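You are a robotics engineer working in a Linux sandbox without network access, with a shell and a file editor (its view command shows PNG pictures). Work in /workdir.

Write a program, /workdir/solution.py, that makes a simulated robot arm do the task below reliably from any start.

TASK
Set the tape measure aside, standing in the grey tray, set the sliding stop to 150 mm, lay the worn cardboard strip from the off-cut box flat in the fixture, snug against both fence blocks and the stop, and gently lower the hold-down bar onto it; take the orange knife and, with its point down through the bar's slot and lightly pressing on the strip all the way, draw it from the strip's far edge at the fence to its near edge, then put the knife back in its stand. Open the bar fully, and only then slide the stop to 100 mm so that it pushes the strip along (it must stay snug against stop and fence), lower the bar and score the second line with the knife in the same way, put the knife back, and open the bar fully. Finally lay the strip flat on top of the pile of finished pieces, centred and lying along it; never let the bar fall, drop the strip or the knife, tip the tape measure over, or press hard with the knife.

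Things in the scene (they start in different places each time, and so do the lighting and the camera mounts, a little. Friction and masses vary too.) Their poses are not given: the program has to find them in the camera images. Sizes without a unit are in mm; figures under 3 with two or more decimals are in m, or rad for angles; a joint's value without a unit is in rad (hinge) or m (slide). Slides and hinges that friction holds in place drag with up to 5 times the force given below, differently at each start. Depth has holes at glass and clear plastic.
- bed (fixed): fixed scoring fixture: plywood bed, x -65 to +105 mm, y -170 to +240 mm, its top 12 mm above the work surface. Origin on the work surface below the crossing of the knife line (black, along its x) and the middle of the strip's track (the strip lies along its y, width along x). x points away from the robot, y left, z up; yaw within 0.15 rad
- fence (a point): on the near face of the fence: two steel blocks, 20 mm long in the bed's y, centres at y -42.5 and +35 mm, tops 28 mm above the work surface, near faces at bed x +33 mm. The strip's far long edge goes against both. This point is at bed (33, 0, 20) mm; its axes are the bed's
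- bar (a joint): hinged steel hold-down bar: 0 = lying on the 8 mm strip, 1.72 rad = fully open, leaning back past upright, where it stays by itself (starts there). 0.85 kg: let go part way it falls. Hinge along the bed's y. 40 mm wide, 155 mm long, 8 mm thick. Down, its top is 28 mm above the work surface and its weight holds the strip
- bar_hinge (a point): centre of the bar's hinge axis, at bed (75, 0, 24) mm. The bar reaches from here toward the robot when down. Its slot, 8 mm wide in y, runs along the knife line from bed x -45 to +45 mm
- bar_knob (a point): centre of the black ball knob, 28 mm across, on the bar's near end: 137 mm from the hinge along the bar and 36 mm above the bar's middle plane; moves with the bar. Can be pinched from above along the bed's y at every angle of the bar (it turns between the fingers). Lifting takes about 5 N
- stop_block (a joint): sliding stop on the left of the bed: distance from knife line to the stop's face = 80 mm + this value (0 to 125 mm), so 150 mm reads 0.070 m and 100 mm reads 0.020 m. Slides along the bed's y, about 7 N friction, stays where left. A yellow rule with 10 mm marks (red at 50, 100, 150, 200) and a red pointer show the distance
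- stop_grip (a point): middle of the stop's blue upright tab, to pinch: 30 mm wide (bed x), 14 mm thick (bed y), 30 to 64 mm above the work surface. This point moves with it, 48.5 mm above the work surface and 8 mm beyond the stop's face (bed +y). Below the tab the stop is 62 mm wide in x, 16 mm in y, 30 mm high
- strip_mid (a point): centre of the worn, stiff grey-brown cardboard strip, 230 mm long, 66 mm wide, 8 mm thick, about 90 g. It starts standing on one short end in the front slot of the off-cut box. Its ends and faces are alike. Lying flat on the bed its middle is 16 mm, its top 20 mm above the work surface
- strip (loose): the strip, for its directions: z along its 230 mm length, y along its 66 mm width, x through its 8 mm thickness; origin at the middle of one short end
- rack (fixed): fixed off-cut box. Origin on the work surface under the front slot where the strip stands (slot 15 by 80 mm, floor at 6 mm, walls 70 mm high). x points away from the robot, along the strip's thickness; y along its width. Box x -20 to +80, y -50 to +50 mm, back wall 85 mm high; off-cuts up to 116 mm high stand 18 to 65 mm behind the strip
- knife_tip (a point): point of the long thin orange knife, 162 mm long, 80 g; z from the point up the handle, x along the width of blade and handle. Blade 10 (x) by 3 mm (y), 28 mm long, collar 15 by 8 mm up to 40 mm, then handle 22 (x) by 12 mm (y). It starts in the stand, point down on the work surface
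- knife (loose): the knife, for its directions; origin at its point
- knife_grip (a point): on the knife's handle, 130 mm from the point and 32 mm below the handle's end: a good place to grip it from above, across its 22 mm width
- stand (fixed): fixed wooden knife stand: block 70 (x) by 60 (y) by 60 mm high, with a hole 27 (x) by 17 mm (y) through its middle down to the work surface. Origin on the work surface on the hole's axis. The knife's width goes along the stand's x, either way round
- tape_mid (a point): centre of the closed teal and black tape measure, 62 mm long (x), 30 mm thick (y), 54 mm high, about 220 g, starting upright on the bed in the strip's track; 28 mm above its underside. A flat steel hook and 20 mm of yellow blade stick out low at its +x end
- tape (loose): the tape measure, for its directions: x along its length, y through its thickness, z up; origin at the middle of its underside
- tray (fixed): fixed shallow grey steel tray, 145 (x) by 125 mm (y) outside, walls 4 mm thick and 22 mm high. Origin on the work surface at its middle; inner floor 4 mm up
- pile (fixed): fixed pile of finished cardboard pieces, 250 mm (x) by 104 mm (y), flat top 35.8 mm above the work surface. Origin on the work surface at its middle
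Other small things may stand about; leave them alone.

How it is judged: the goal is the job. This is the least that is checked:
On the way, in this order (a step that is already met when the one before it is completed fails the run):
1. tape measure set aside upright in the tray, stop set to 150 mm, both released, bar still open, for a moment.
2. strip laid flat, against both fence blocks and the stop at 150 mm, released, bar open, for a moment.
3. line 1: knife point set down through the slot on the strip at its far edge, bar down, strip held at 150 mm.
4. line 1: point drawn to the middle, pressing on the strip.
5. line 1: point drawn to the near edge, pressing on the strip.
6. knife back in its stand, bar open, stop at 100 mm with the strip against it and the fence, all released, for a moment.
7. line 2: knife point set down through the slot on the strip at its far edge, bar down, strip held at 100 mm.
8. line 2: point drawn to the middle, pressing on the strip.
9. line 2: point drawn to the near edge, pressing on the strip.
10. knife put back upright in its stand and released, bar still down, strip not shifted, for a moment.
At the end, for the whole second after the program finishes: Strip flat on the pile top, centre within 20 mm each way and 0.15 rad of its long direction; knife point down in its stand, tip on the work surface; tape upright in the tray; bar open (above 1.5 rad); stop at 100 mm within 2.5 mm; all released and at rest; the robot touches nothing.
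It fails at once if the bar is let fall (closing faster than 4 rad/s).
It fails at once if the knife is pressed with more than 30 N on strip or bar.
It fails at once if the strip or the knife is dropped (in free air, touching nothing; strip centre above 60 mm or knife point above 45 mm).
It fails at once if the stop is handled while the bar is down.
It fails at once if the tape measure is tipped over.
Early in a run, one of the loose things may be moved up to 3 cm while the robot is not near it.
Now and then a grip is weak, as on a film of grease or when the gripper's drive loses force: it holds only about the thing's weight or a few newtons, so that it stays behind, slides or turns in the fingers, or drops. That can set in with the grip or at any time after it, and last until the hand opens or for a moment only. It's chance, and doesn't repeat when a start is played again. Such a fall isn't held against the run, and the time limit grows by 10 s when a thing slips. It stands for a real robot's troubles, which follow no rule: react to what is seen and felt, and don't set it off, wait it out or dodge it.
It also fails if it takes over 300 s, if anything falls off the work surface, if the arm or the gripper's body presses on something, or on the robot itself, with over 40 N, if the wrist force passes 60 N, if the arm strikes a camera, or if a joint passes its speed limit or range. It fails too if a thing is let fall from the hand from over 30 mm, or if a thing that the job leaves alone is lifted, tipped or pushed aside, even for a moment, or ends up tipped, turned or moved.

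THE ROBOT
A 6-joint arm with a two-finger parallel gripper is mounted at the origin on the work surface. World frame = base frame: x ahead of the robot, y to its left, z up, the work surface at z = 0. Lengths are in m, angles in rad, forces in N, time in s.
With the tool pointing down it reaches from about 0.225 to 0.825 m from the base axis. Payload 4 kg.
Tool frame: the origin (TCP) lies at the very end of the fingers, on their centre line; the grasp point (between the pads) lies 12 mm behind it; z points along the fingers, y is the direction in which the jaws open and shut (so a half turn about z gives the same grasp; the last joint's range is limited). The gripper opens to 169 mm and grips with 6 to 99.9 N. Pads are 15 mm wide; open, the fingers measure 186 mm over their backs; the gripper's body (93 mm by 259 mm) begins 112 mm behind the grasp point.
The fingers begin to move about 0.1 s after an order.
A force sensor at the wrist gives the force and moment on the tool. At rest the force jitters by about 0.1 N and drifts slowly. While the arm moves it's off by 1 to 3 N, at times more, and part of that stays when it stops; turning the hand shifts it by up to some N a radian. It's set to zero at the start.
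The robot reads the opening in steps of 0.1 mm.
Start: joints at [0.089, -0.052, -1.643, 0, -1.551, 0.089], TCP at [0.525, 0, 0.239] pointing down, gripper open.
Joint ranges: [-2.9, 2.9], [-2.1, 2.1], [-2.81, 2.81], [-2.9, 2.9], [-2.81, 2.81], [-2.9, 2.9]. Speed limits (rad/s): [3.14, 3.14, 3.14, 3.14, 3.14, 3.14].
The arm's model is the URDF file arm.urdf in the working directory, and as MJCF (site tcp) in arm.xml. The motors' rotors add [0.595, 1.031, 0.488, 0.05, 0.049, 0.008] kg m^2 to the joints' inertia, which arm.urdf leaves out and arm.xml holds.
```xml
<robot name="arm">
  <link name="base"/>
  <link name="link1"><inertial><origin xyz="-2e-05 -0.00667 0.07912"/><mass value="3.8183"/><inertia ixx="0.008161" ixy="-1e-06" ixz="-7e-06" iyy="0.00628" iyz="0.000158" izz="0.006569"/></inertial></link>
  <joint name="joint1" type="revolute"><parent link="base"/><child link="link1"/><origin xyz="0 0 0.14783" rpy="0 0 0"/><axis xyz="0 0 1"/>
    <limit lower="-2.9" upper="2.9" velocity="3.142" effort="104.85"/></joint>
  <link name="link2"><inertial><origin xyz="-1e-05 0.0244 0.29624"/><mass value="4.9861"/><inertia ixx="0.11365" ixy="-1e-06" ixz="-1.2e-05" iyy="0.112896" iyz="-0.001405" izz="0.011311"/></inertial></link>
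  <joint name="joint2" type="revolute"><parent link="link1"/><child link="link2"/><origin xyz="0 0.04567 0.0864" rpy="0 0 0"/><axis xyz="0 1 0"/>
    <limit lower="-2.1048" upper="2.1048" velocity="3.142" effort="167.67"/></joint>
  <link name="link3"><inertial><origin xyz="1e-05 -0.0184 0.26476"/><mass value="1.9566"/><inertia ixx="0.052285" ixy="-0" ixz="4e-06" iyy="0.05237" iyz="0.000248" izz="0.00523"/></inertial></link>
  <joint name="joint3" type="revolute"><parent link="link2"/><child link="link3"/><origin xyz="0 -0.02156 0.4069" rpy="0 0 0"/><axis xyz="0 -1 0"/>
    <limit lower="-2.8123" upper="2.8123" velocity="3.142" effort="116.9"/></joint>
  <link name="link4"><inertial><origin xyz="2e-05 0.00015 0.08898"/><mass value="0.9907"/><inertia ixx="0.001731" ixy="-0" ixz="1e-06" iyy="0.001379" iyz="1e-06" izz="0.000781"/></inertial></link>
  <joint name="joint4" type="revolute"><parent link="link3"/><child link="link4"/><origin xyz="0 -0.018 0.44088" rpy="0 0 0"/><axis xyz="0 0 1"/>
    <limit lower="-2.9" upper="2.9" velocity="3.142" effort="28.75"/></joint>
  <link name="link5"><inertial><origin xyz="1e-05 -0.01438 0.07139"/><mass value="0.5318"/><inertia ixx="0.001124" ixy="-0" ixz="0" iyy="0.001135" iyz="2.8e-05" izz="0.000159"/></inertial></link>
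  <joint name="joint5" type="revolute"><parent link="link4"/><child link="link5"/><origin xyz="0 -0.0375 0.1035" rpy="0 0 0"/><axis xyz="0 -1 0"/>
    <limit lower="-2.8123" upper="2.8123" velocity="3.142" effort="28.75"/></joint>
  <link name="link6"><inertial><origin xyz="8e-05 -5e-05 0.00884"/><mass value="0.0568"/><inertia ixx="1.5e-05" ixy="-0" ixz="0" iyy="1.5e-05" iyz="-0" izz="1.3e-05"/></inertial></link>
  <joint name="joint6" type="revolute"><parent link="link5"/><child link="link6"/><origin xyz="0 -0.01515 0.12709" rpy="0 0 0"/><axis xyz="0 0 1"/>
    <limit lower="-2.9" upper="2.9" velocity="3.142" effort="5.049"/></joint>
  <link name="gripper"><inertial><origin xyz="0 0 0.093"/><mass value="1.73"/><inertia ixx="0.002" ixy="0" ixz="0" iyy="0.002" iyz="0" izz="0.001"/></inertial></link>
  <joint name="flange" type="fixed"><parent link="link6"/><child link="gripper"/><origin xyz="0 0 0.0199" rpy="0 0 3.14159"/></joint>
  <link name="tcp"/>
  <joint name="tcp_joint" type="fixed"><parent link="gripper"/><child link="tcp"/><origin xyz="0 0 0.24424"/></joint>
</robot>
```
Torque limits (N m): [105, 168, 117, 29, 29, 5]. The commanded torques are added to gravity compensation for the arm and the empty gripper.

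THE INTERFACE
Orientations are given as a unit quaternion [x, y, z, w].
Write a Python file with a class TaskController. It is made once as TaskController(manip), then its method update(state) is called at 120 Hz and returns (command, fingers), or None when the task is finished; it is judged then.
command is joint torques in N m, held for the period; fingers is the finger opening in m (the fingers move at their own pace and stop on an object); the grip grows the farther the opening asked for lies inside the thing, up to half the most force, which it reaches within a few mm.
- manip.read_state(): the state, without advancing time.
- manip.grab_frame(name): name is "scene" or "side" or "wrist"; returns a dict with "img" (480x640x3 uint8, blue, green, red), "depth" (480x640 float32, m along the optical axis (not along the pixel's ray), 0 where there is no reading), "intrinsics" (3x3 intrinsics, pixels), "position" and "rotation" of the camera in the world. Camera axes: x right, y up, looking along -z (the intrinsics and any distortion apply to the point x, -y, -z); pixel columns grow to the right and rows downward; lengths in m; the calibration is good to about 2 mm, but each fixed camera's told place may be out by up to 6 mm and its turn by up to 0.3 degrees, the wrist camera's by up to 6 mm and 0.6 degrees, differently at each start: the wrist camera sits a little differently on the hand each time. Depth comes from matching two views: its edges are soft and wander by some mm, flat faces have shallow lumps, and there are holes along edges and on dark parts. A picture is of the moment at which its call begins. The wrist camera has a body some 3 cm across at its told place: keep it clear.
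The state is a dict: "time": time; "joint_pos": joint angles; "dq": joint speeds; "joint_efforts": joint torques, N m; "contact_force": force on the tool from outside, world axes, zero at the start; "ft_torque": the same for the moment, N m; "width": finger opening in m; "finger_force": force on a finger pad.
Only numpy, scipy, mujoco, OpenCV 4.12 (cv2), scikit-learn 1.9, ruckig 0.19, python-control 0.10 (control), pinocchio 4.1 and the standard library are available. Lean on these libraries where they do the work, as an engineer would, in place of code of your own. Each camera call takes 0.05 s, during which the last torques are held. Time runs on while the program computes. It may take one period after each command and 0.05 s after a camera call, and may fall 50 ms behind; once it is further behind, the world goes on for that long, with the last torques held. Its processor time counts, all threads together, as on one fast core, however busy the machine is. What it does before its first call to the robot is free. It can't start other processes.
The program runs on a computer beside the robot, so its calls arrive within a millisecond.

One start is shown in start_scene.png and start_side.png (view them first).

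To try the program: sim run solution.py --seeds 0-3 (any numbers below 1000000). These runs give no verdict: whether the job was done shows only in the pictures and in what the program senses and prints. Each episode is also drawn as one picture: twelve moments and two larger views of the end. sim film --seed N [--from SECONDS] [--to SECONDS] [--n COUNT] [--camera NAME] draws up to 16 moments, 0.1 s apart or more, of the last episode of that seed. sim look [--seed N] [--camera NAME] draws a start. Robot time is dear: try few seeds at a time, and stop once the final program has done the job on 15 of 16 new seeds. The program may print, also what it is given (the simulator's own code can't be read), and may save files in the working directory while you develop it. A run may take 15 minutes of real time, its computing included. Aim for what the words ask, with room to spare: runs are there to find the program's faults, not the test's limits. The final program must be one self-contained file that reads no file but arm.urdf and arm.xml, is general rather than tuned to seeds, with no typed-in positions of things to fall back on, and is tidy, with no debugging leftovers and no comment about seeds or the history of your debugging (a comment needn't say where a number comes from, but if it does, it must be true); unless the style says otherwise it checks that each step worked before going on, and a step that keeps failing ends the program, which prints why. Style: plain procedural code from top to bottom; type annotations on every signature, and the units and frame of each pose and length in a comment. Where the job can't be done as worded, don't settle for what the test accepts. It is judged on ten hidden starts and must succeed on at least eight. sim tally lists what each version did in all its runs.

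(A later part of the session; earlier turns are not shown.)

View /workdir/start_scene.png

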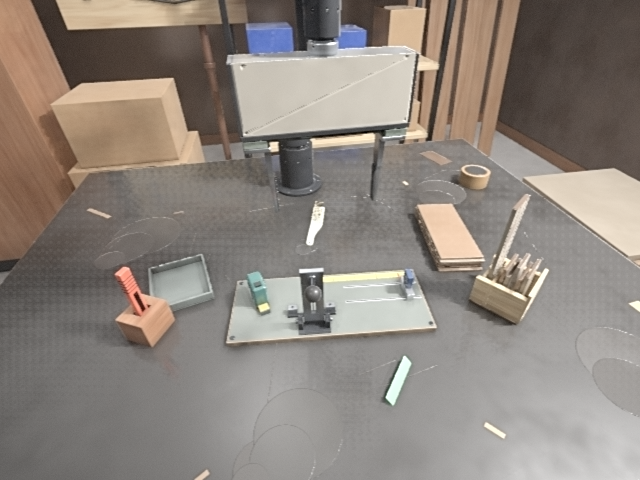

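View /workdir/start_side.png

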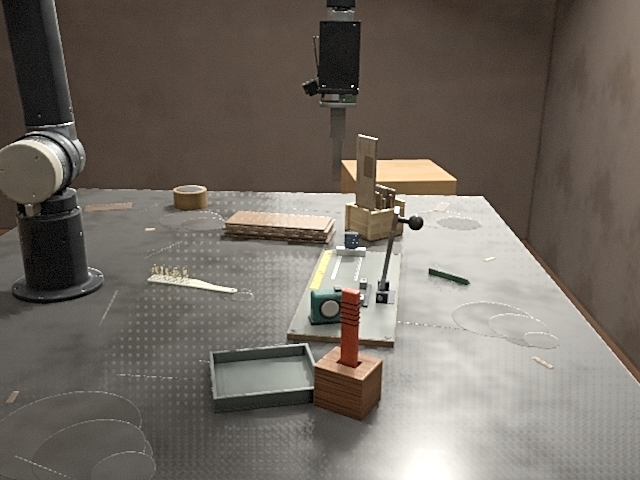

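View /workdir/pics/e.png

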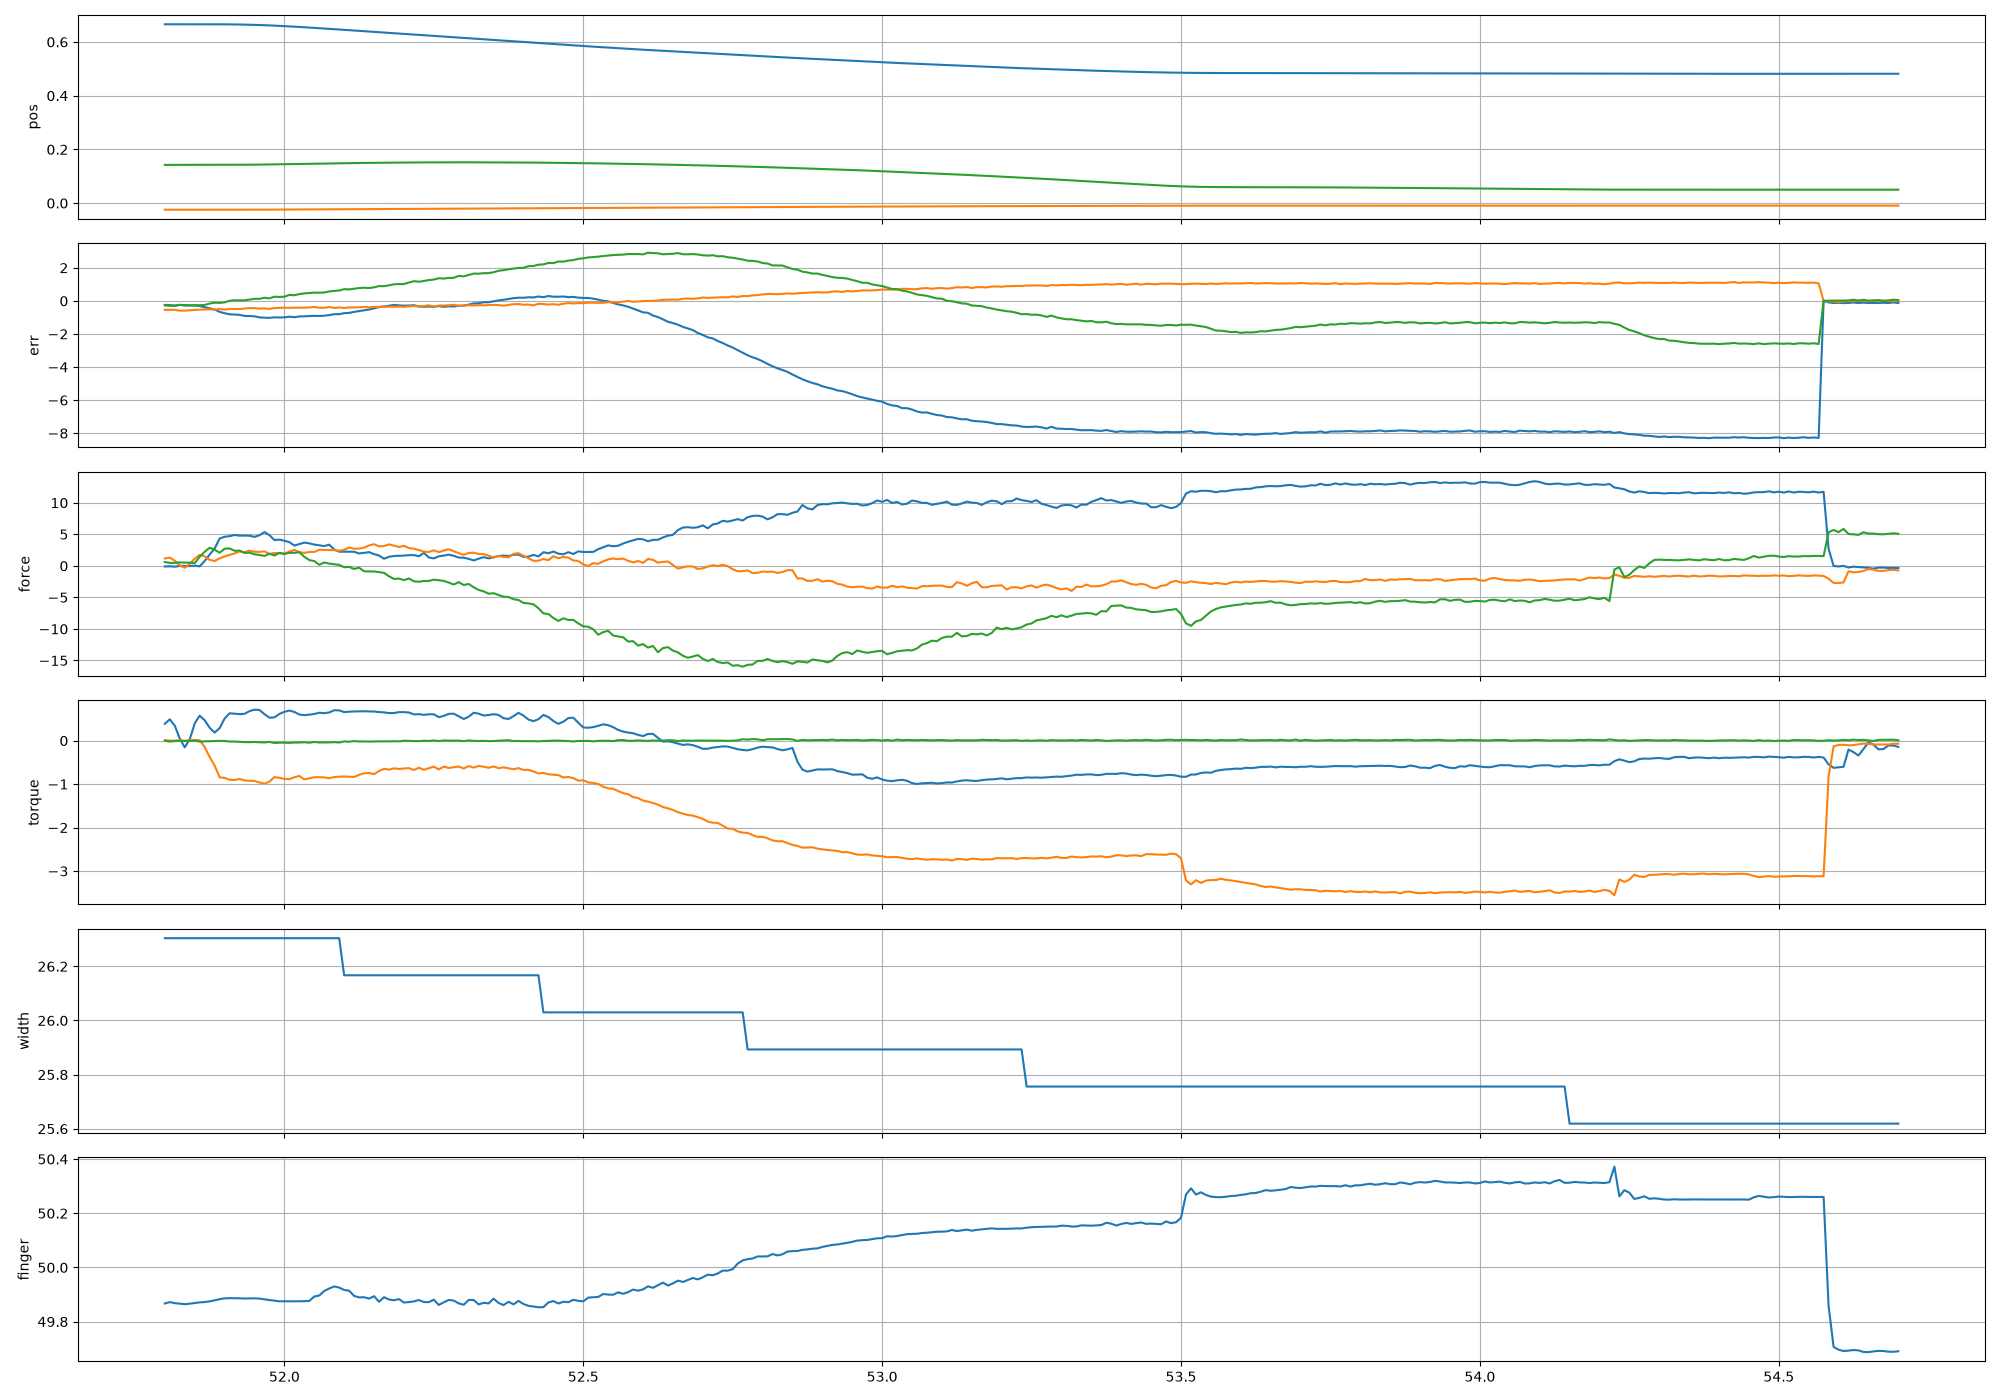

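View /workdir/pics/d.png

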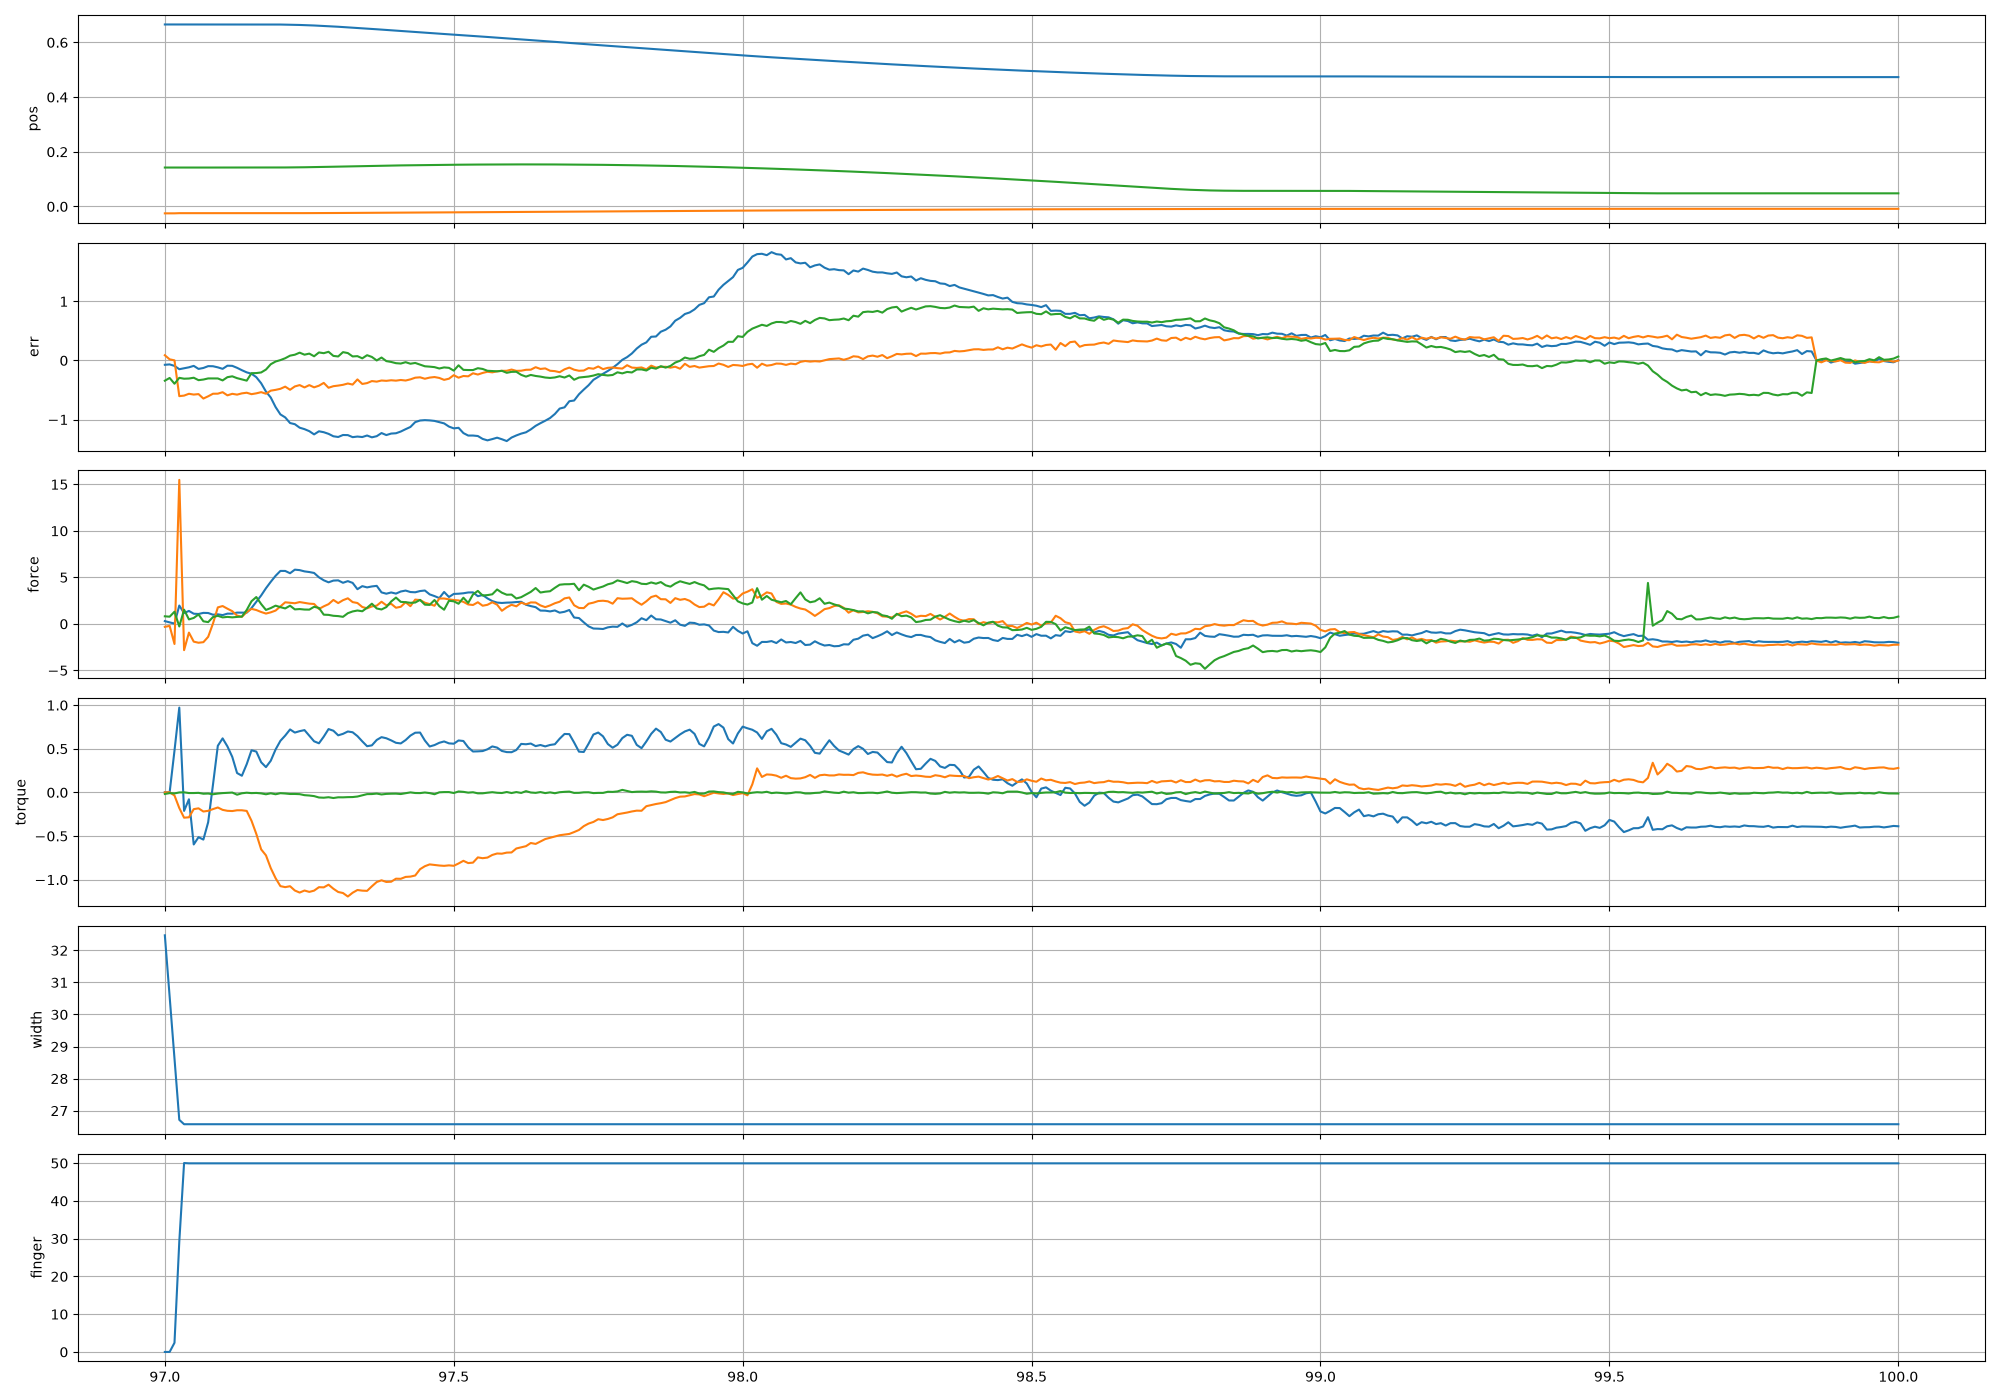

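```bash
cd /workdir; cat >> dev/lib.py <<'EOF'
def scene_of(r):
    F=[pickle.load(open(n,'rb')) for n in frames(r)[:7]]
    class M:
        i=0
        def grab_frame(s,n): s.i+=1; return F[s.i-1]
    rb=Robot(M(),dict(time=0,joint_pos=F[0]['q'],dq=np.zeros(6),width=.169),F[0]['q'].copy(),.169)
    import solution
    tr=solution.travel
    def no(*a,**k):
        return True
        yield
    solution.travel=no; sc=run(survey(rb)); solution.travel=tr
    return sc
EOF
cat > dev/t4.py <<'EOF'
from lib import *
for r in ('998d','9ee8','f7d3','f5fe'):
    sc=scene_of(r);o=[]
    for n in frames(r)[2:]:
        v,tcp,f=load(r,float(n[-10:-4]))
        if f['t']>62:break
        L=transform(inverse(sc.bed@at(*HINGE)),v.points[v.smooth]);L=L[(abs(L[:,1])<.017)&(abs(L[:,1])>.007)&(L[:,2]>.03)&(L[:,2]<.15)&(abs(L[:,0])<.03)]
        if len(L)>60:o.append((round(f['t'],1),round(float(np.median(np.arctan2(L[:,2],-L[:,0])+.004/np.hypot(L[:,0],L[:,2]))),3)))
    print(r,o)
EOF
python3 dev/t4.py; sim film --seed 7 --from 48.5 --to 52 --n 12 --camera side
```

```text
  0.0 s: found the fixture, the tray, the knife stand, the pile and the strip
998d [(1.5, 1.661), (3.0, 1.654), (5.3, 1.677), (9.8, 1.674), (11.5, 1.675), (20.6, 1.665), (27.2, 1.665), (36.2, 1.666), (40.7, 1.673), (49.2, 1.673)]
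  0.0 s: found the fixture, the tray, the knife stand, the pile and the strip
9ee8 [(1.5, 1.767), (3.0, 1.736), (5.3, 1.706), (9.7, 1.719), (11.5, 1.713), (13.6, 1.71), (20.6, 1.725), (26.8, 1.725), (35.1, 1.72), (39.6, 1.718), (47.8, 1.719), (53.1, 1.719)]
  0.0 s: found the fixture, the tray, the knife stand, the pile and the strip
f7d3 [(1.4, 1.706), (2.9, 1.719), (5.2, 1.697), (9.7, 1.711), (11.2, 1.71), (13.3, 1.708), (20.0, 1.712), (26.4, 1.712), (34.8, 1.715), (39.2, 1.711), (47.7, 1.712), (53.0, 1.712)]
  0.0 s: found the fixture, the tray, the knife stand, the pile and the strip
f5fe [(1.5, 1.747), (3.0, 1.723), (5.3, 1.736), (9.7, 1.72), (11.2, 1.717), (13.3, 1.717), (19.9, 1.72), (26.1, 1.72), (34.3, 1.721), (38.8, 1.72), (47.0, 1.72), (52.3, 1.719)]
picture: /workdir/pics/part_2_7.png
```

```bash
cd /workdir; PYTHONPATH=dev python3 - <<'EOF'
from ed import Ed
e=Ed()
e.rep("""        yield from travel(robot, raised(on_knob(scene.bed, angle), 0.04))
""","""        yield from travel(robot, raised(on_knob(scene.bed, angle), 0.05))
        angle = see_bar((yield from look(robot)), scene.bed)
        yield from move(robot, raised(on_knob(scene.bed, angle), 0.035), CAREFUL)
""")
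e.save()
EOF
cat > dev/faults.py <<'EOF'
"""Development only: inject finger faults into a shortened job."""
import sys; sys.path.insert(0,'/workdir/dev')
import wrap, numpy as np
S=wrap.S
def make(faults, job):
    """faults: list of (width, nth firm grip of that width, delay, mode); mode: drop | loose | grease | blip"""
    class TaskController(wrap.TaskController):
        def __init__(s,manip):
            super().__init__(manip); s.c.job=job(s.c.robot); s.count={}; s.t0=None; s.on=None; s.todo=list(faults)
        def update(s,st):
            t=st['time']; st2=dict(st)
            if s.on and s.on[3]=='grease' and abs(st['width']-s.on[0])<.003: st2['finger_force']=50.
            out=super().update(st2)
            if out is None: return None
            if s.t0 is None and st['finger_force']>45 and out[1]<st['width']:
                w=min((.014,.022,.0268,.030,.065),key=lambda x:abs(x-st['width'])); s.count[w]=s.count.get(w,0)+1; s.t0=t; s.cur=(w,s.count[w])
            if out[1]>st['width']+.002:
                s.t0=None
                if s.on: print(f'   [fault over {t:.2f}]'); s.on=None
            if s.t0 is not None and not s.on:
                for f in s.todo:
                    if f[:2]==s.cur and t-s.t0>=f[2]:
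                        s.on=f; s.ton=t; s.todo.remove(f); print(f'   [FAULT {f} at {t:.2f} tcp {np.round(S.tool(s.c.robot)[:3,3],3)}]'); break
            if s.on:
                true={.014:.014,.022:.022,.0268:.028,.030:.030,.065:.066}[s.on[0]]
                if s.on[3]=='drop':
                    if t-s.ton<.5: return out[0],true+.02
                    s.on=None
                elif s.on[3]=='blip' and t-s.ton>.1: s.on=None
                elif s.on[0]==.065 and t-s.ton>.6 and s.on[3]=='out': s.on=None
                else: return out[0],true+.0004
            return out
    return TaskController
def knife_trip(robot,scene):
    """take the knife toward the bed and back, without cutting"""
    def fake(robot,scene,load,start):
        return True
        yield
    S.draw_knife=fake
    yield from S.score_line(robot,scene)
def strip_job(robot,knife=2,stack=True):
    scene=yield from S.survey(robot)
    yield from S.put_tape_aside(robot,scene)
    view=yield from S.set_stop(robot,scene,.15)
    points=S.surface_points(view)
    scene.fixture = points[(points[:, 2] > S.BED_TOP + 0.003) & S.near(points, scene.bed[:3, 3], 0.23)]
    scene.tall = scene.tall[~S.near(scene.tall, scene.strip_spot, 0.06) | (scene.tall[:, 2] < S.RACK_CONTENTS)]
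    yield from S.seat_strip(robot,scene,.15)
    if knife:
        yield from S.swing_bar(robot,scene,0.)
        for _ in range(knife): yield from knife_trip(robot,scene)
        yield from S.swing_bar(robot,scene,S.BAR_OPEN)
    if stack: yield from S.stack_strip(robot,scene)
    S.report(robot,'test done')
EOF
cat > dev/fa.py <<'EOF'
import sys; sys.path.insert(0,'/workdir/dev')
from faults import *
TaskController=make([(.030,1,1.5,'loose'),(.065,1,3.6,'drop'),(.022,1,2.0,'loose'),(.022,3,2.2,'drop'),(.065,3,2.4,'drop')],strip_job)
EOF
time sim run dev/fa.py --seeds 8
```

```text
seed 8: ran (178.65 s, 1.59 s of it while the program computed)
  peaks (forces smoothed over 0.04 s; joint_speed as a share of its limit): {'wrist_N': 15.44, 'joint_speed': 0.69}
  printed:
    /workdir/dev/data/r26942_adba
      8.4 s: found the fixture, the tray, the knife stand, the pile and the strip
       [FAULT (0.03, 1, 1.5, 'loose') at 14.23 tcp [ 0.464 -0.231  0.045]]
       [weak at 14.37 f=1.9 w=0.0301]
       [weak ends 14.46 f=0.0]
       [weak at 14.53 f=0.3 w=0.0304]
     14.6 s: the thing has slid 31 mm in the fingers
       [weak ends 14.87 f=0.0]
       [weak at 15.35 f=5.4 w=0.0304]
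     15.7 s: the grip is weak: gripping afresh
       [fault over 15.67]
       [weak ends 15.97 f=51.5]
     20.9 s: the tape measure stands in the tray, 3 mm from its middle
     28.7 s: the stop is at 150.5 mm
       [FAULT (0.065, 1, 3.6, 'drop') at 35.73 tcp [ 0.523 -0.006  0.22 ]]
     36.0 s: the thing has slipped out of the fingers
     59.0 s: the strip is -0.1 mm from the fence and 0.4 mm from the stop
     66.7 s: the bar is at 0.00 rad
       [FAULT (0.022, 1, 2.0, 'loose') at 72.25 tcp [ 0.551 -0.225  0.13 ]]
       [weak at 72.40 f=0.4 w=0.0222]
       [weak ends 72.49 f=0.0]
     72.6 s: the thing has slid 38 mm in the fingers
     78.2 s: the knife sits badly in the fingers: taking it back to its stand
       [fault over 87.36]
     91.6 s: picking up the fallen knife
       [FAULT (0.022, 3, 2.2, 'drop') at 108.84 tcp [ 0.552 -0.189  0.131]]
    109.2 s: the thing has slipped out of the fingers
    109.4 s: the thing has slipped out of the fingers
    113.8 s: picking up the fallen knife
    141.3 s: the knife is in its stand, its point 0.1 mm above the work surface
    154.3 s: the knife is in its stand, its point -0.0 mm above the work surface
    162.7 s: the bar is at 1.72 rad
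    177.3 s: the strip lies on the pile, 0.8 mm off centre, turned 0.001 rad
    177.3 s: test done
seed 8 drawn, picture: /workdir/pics/film_12_8.png
1 run

real	2m52.736s
user	0m0.025s
sys	0m0.005s
```

```bash
cd /workdir; python3 dev/sheet.py adba 35 40; cp pics/a.png pics/b.png; python3 dev/sheet.py adba 71 114; cat > dev/t5.py <<'EOF'
from lib import *
g=hand(0,0,.092,-np.pi/2)
for n in frames('adba'):
    t=float(n[-10:-4])
    if 71<t<88:
        v,tcp,f=load('adba',t);k=see_held_knife(v,tcp,g);print(t,tcp[:3,3],f['width'],k is not None and (br(g@inverse(k)),br(tcp@inverse(k))))
EOF
python3 dev/t5.py; python3 dev/plot.py adba 70 89
```

View /workdir/pics/a.png

View /workdir/pics/b.png

```text
71.2 [ 0.5493 -0.3815  0.1581] 0.021646 ([-0.0, 0.3, -1.0, -1.6, -0.0, 0.0], [550.7, -376.4, 65.2, 51.1, -6.9, -245.9])
72.58 [ 0.5516 -0.2009  0.1307] 0.022331 ([-0.0, 10.3, -39.7, 32.2, 0.0, 0.0], [553.1, -187.0, -0.6, 60.3, -4.8, -85.6])
74.11 [ 0.5516 -0.2021  0.0923] 0.022468 False
75.34 [ 0.5516 -0.2018  0.1691] 0.022468 False
78.16 [ 0.5554 -0.0138  0.1701] 0.022468 False
78.37 [ 0.5552 -0.0139  0.1701] 0.022468 False
84.47 [ 0.549 -0.381  0.199] 0.022468 False
```

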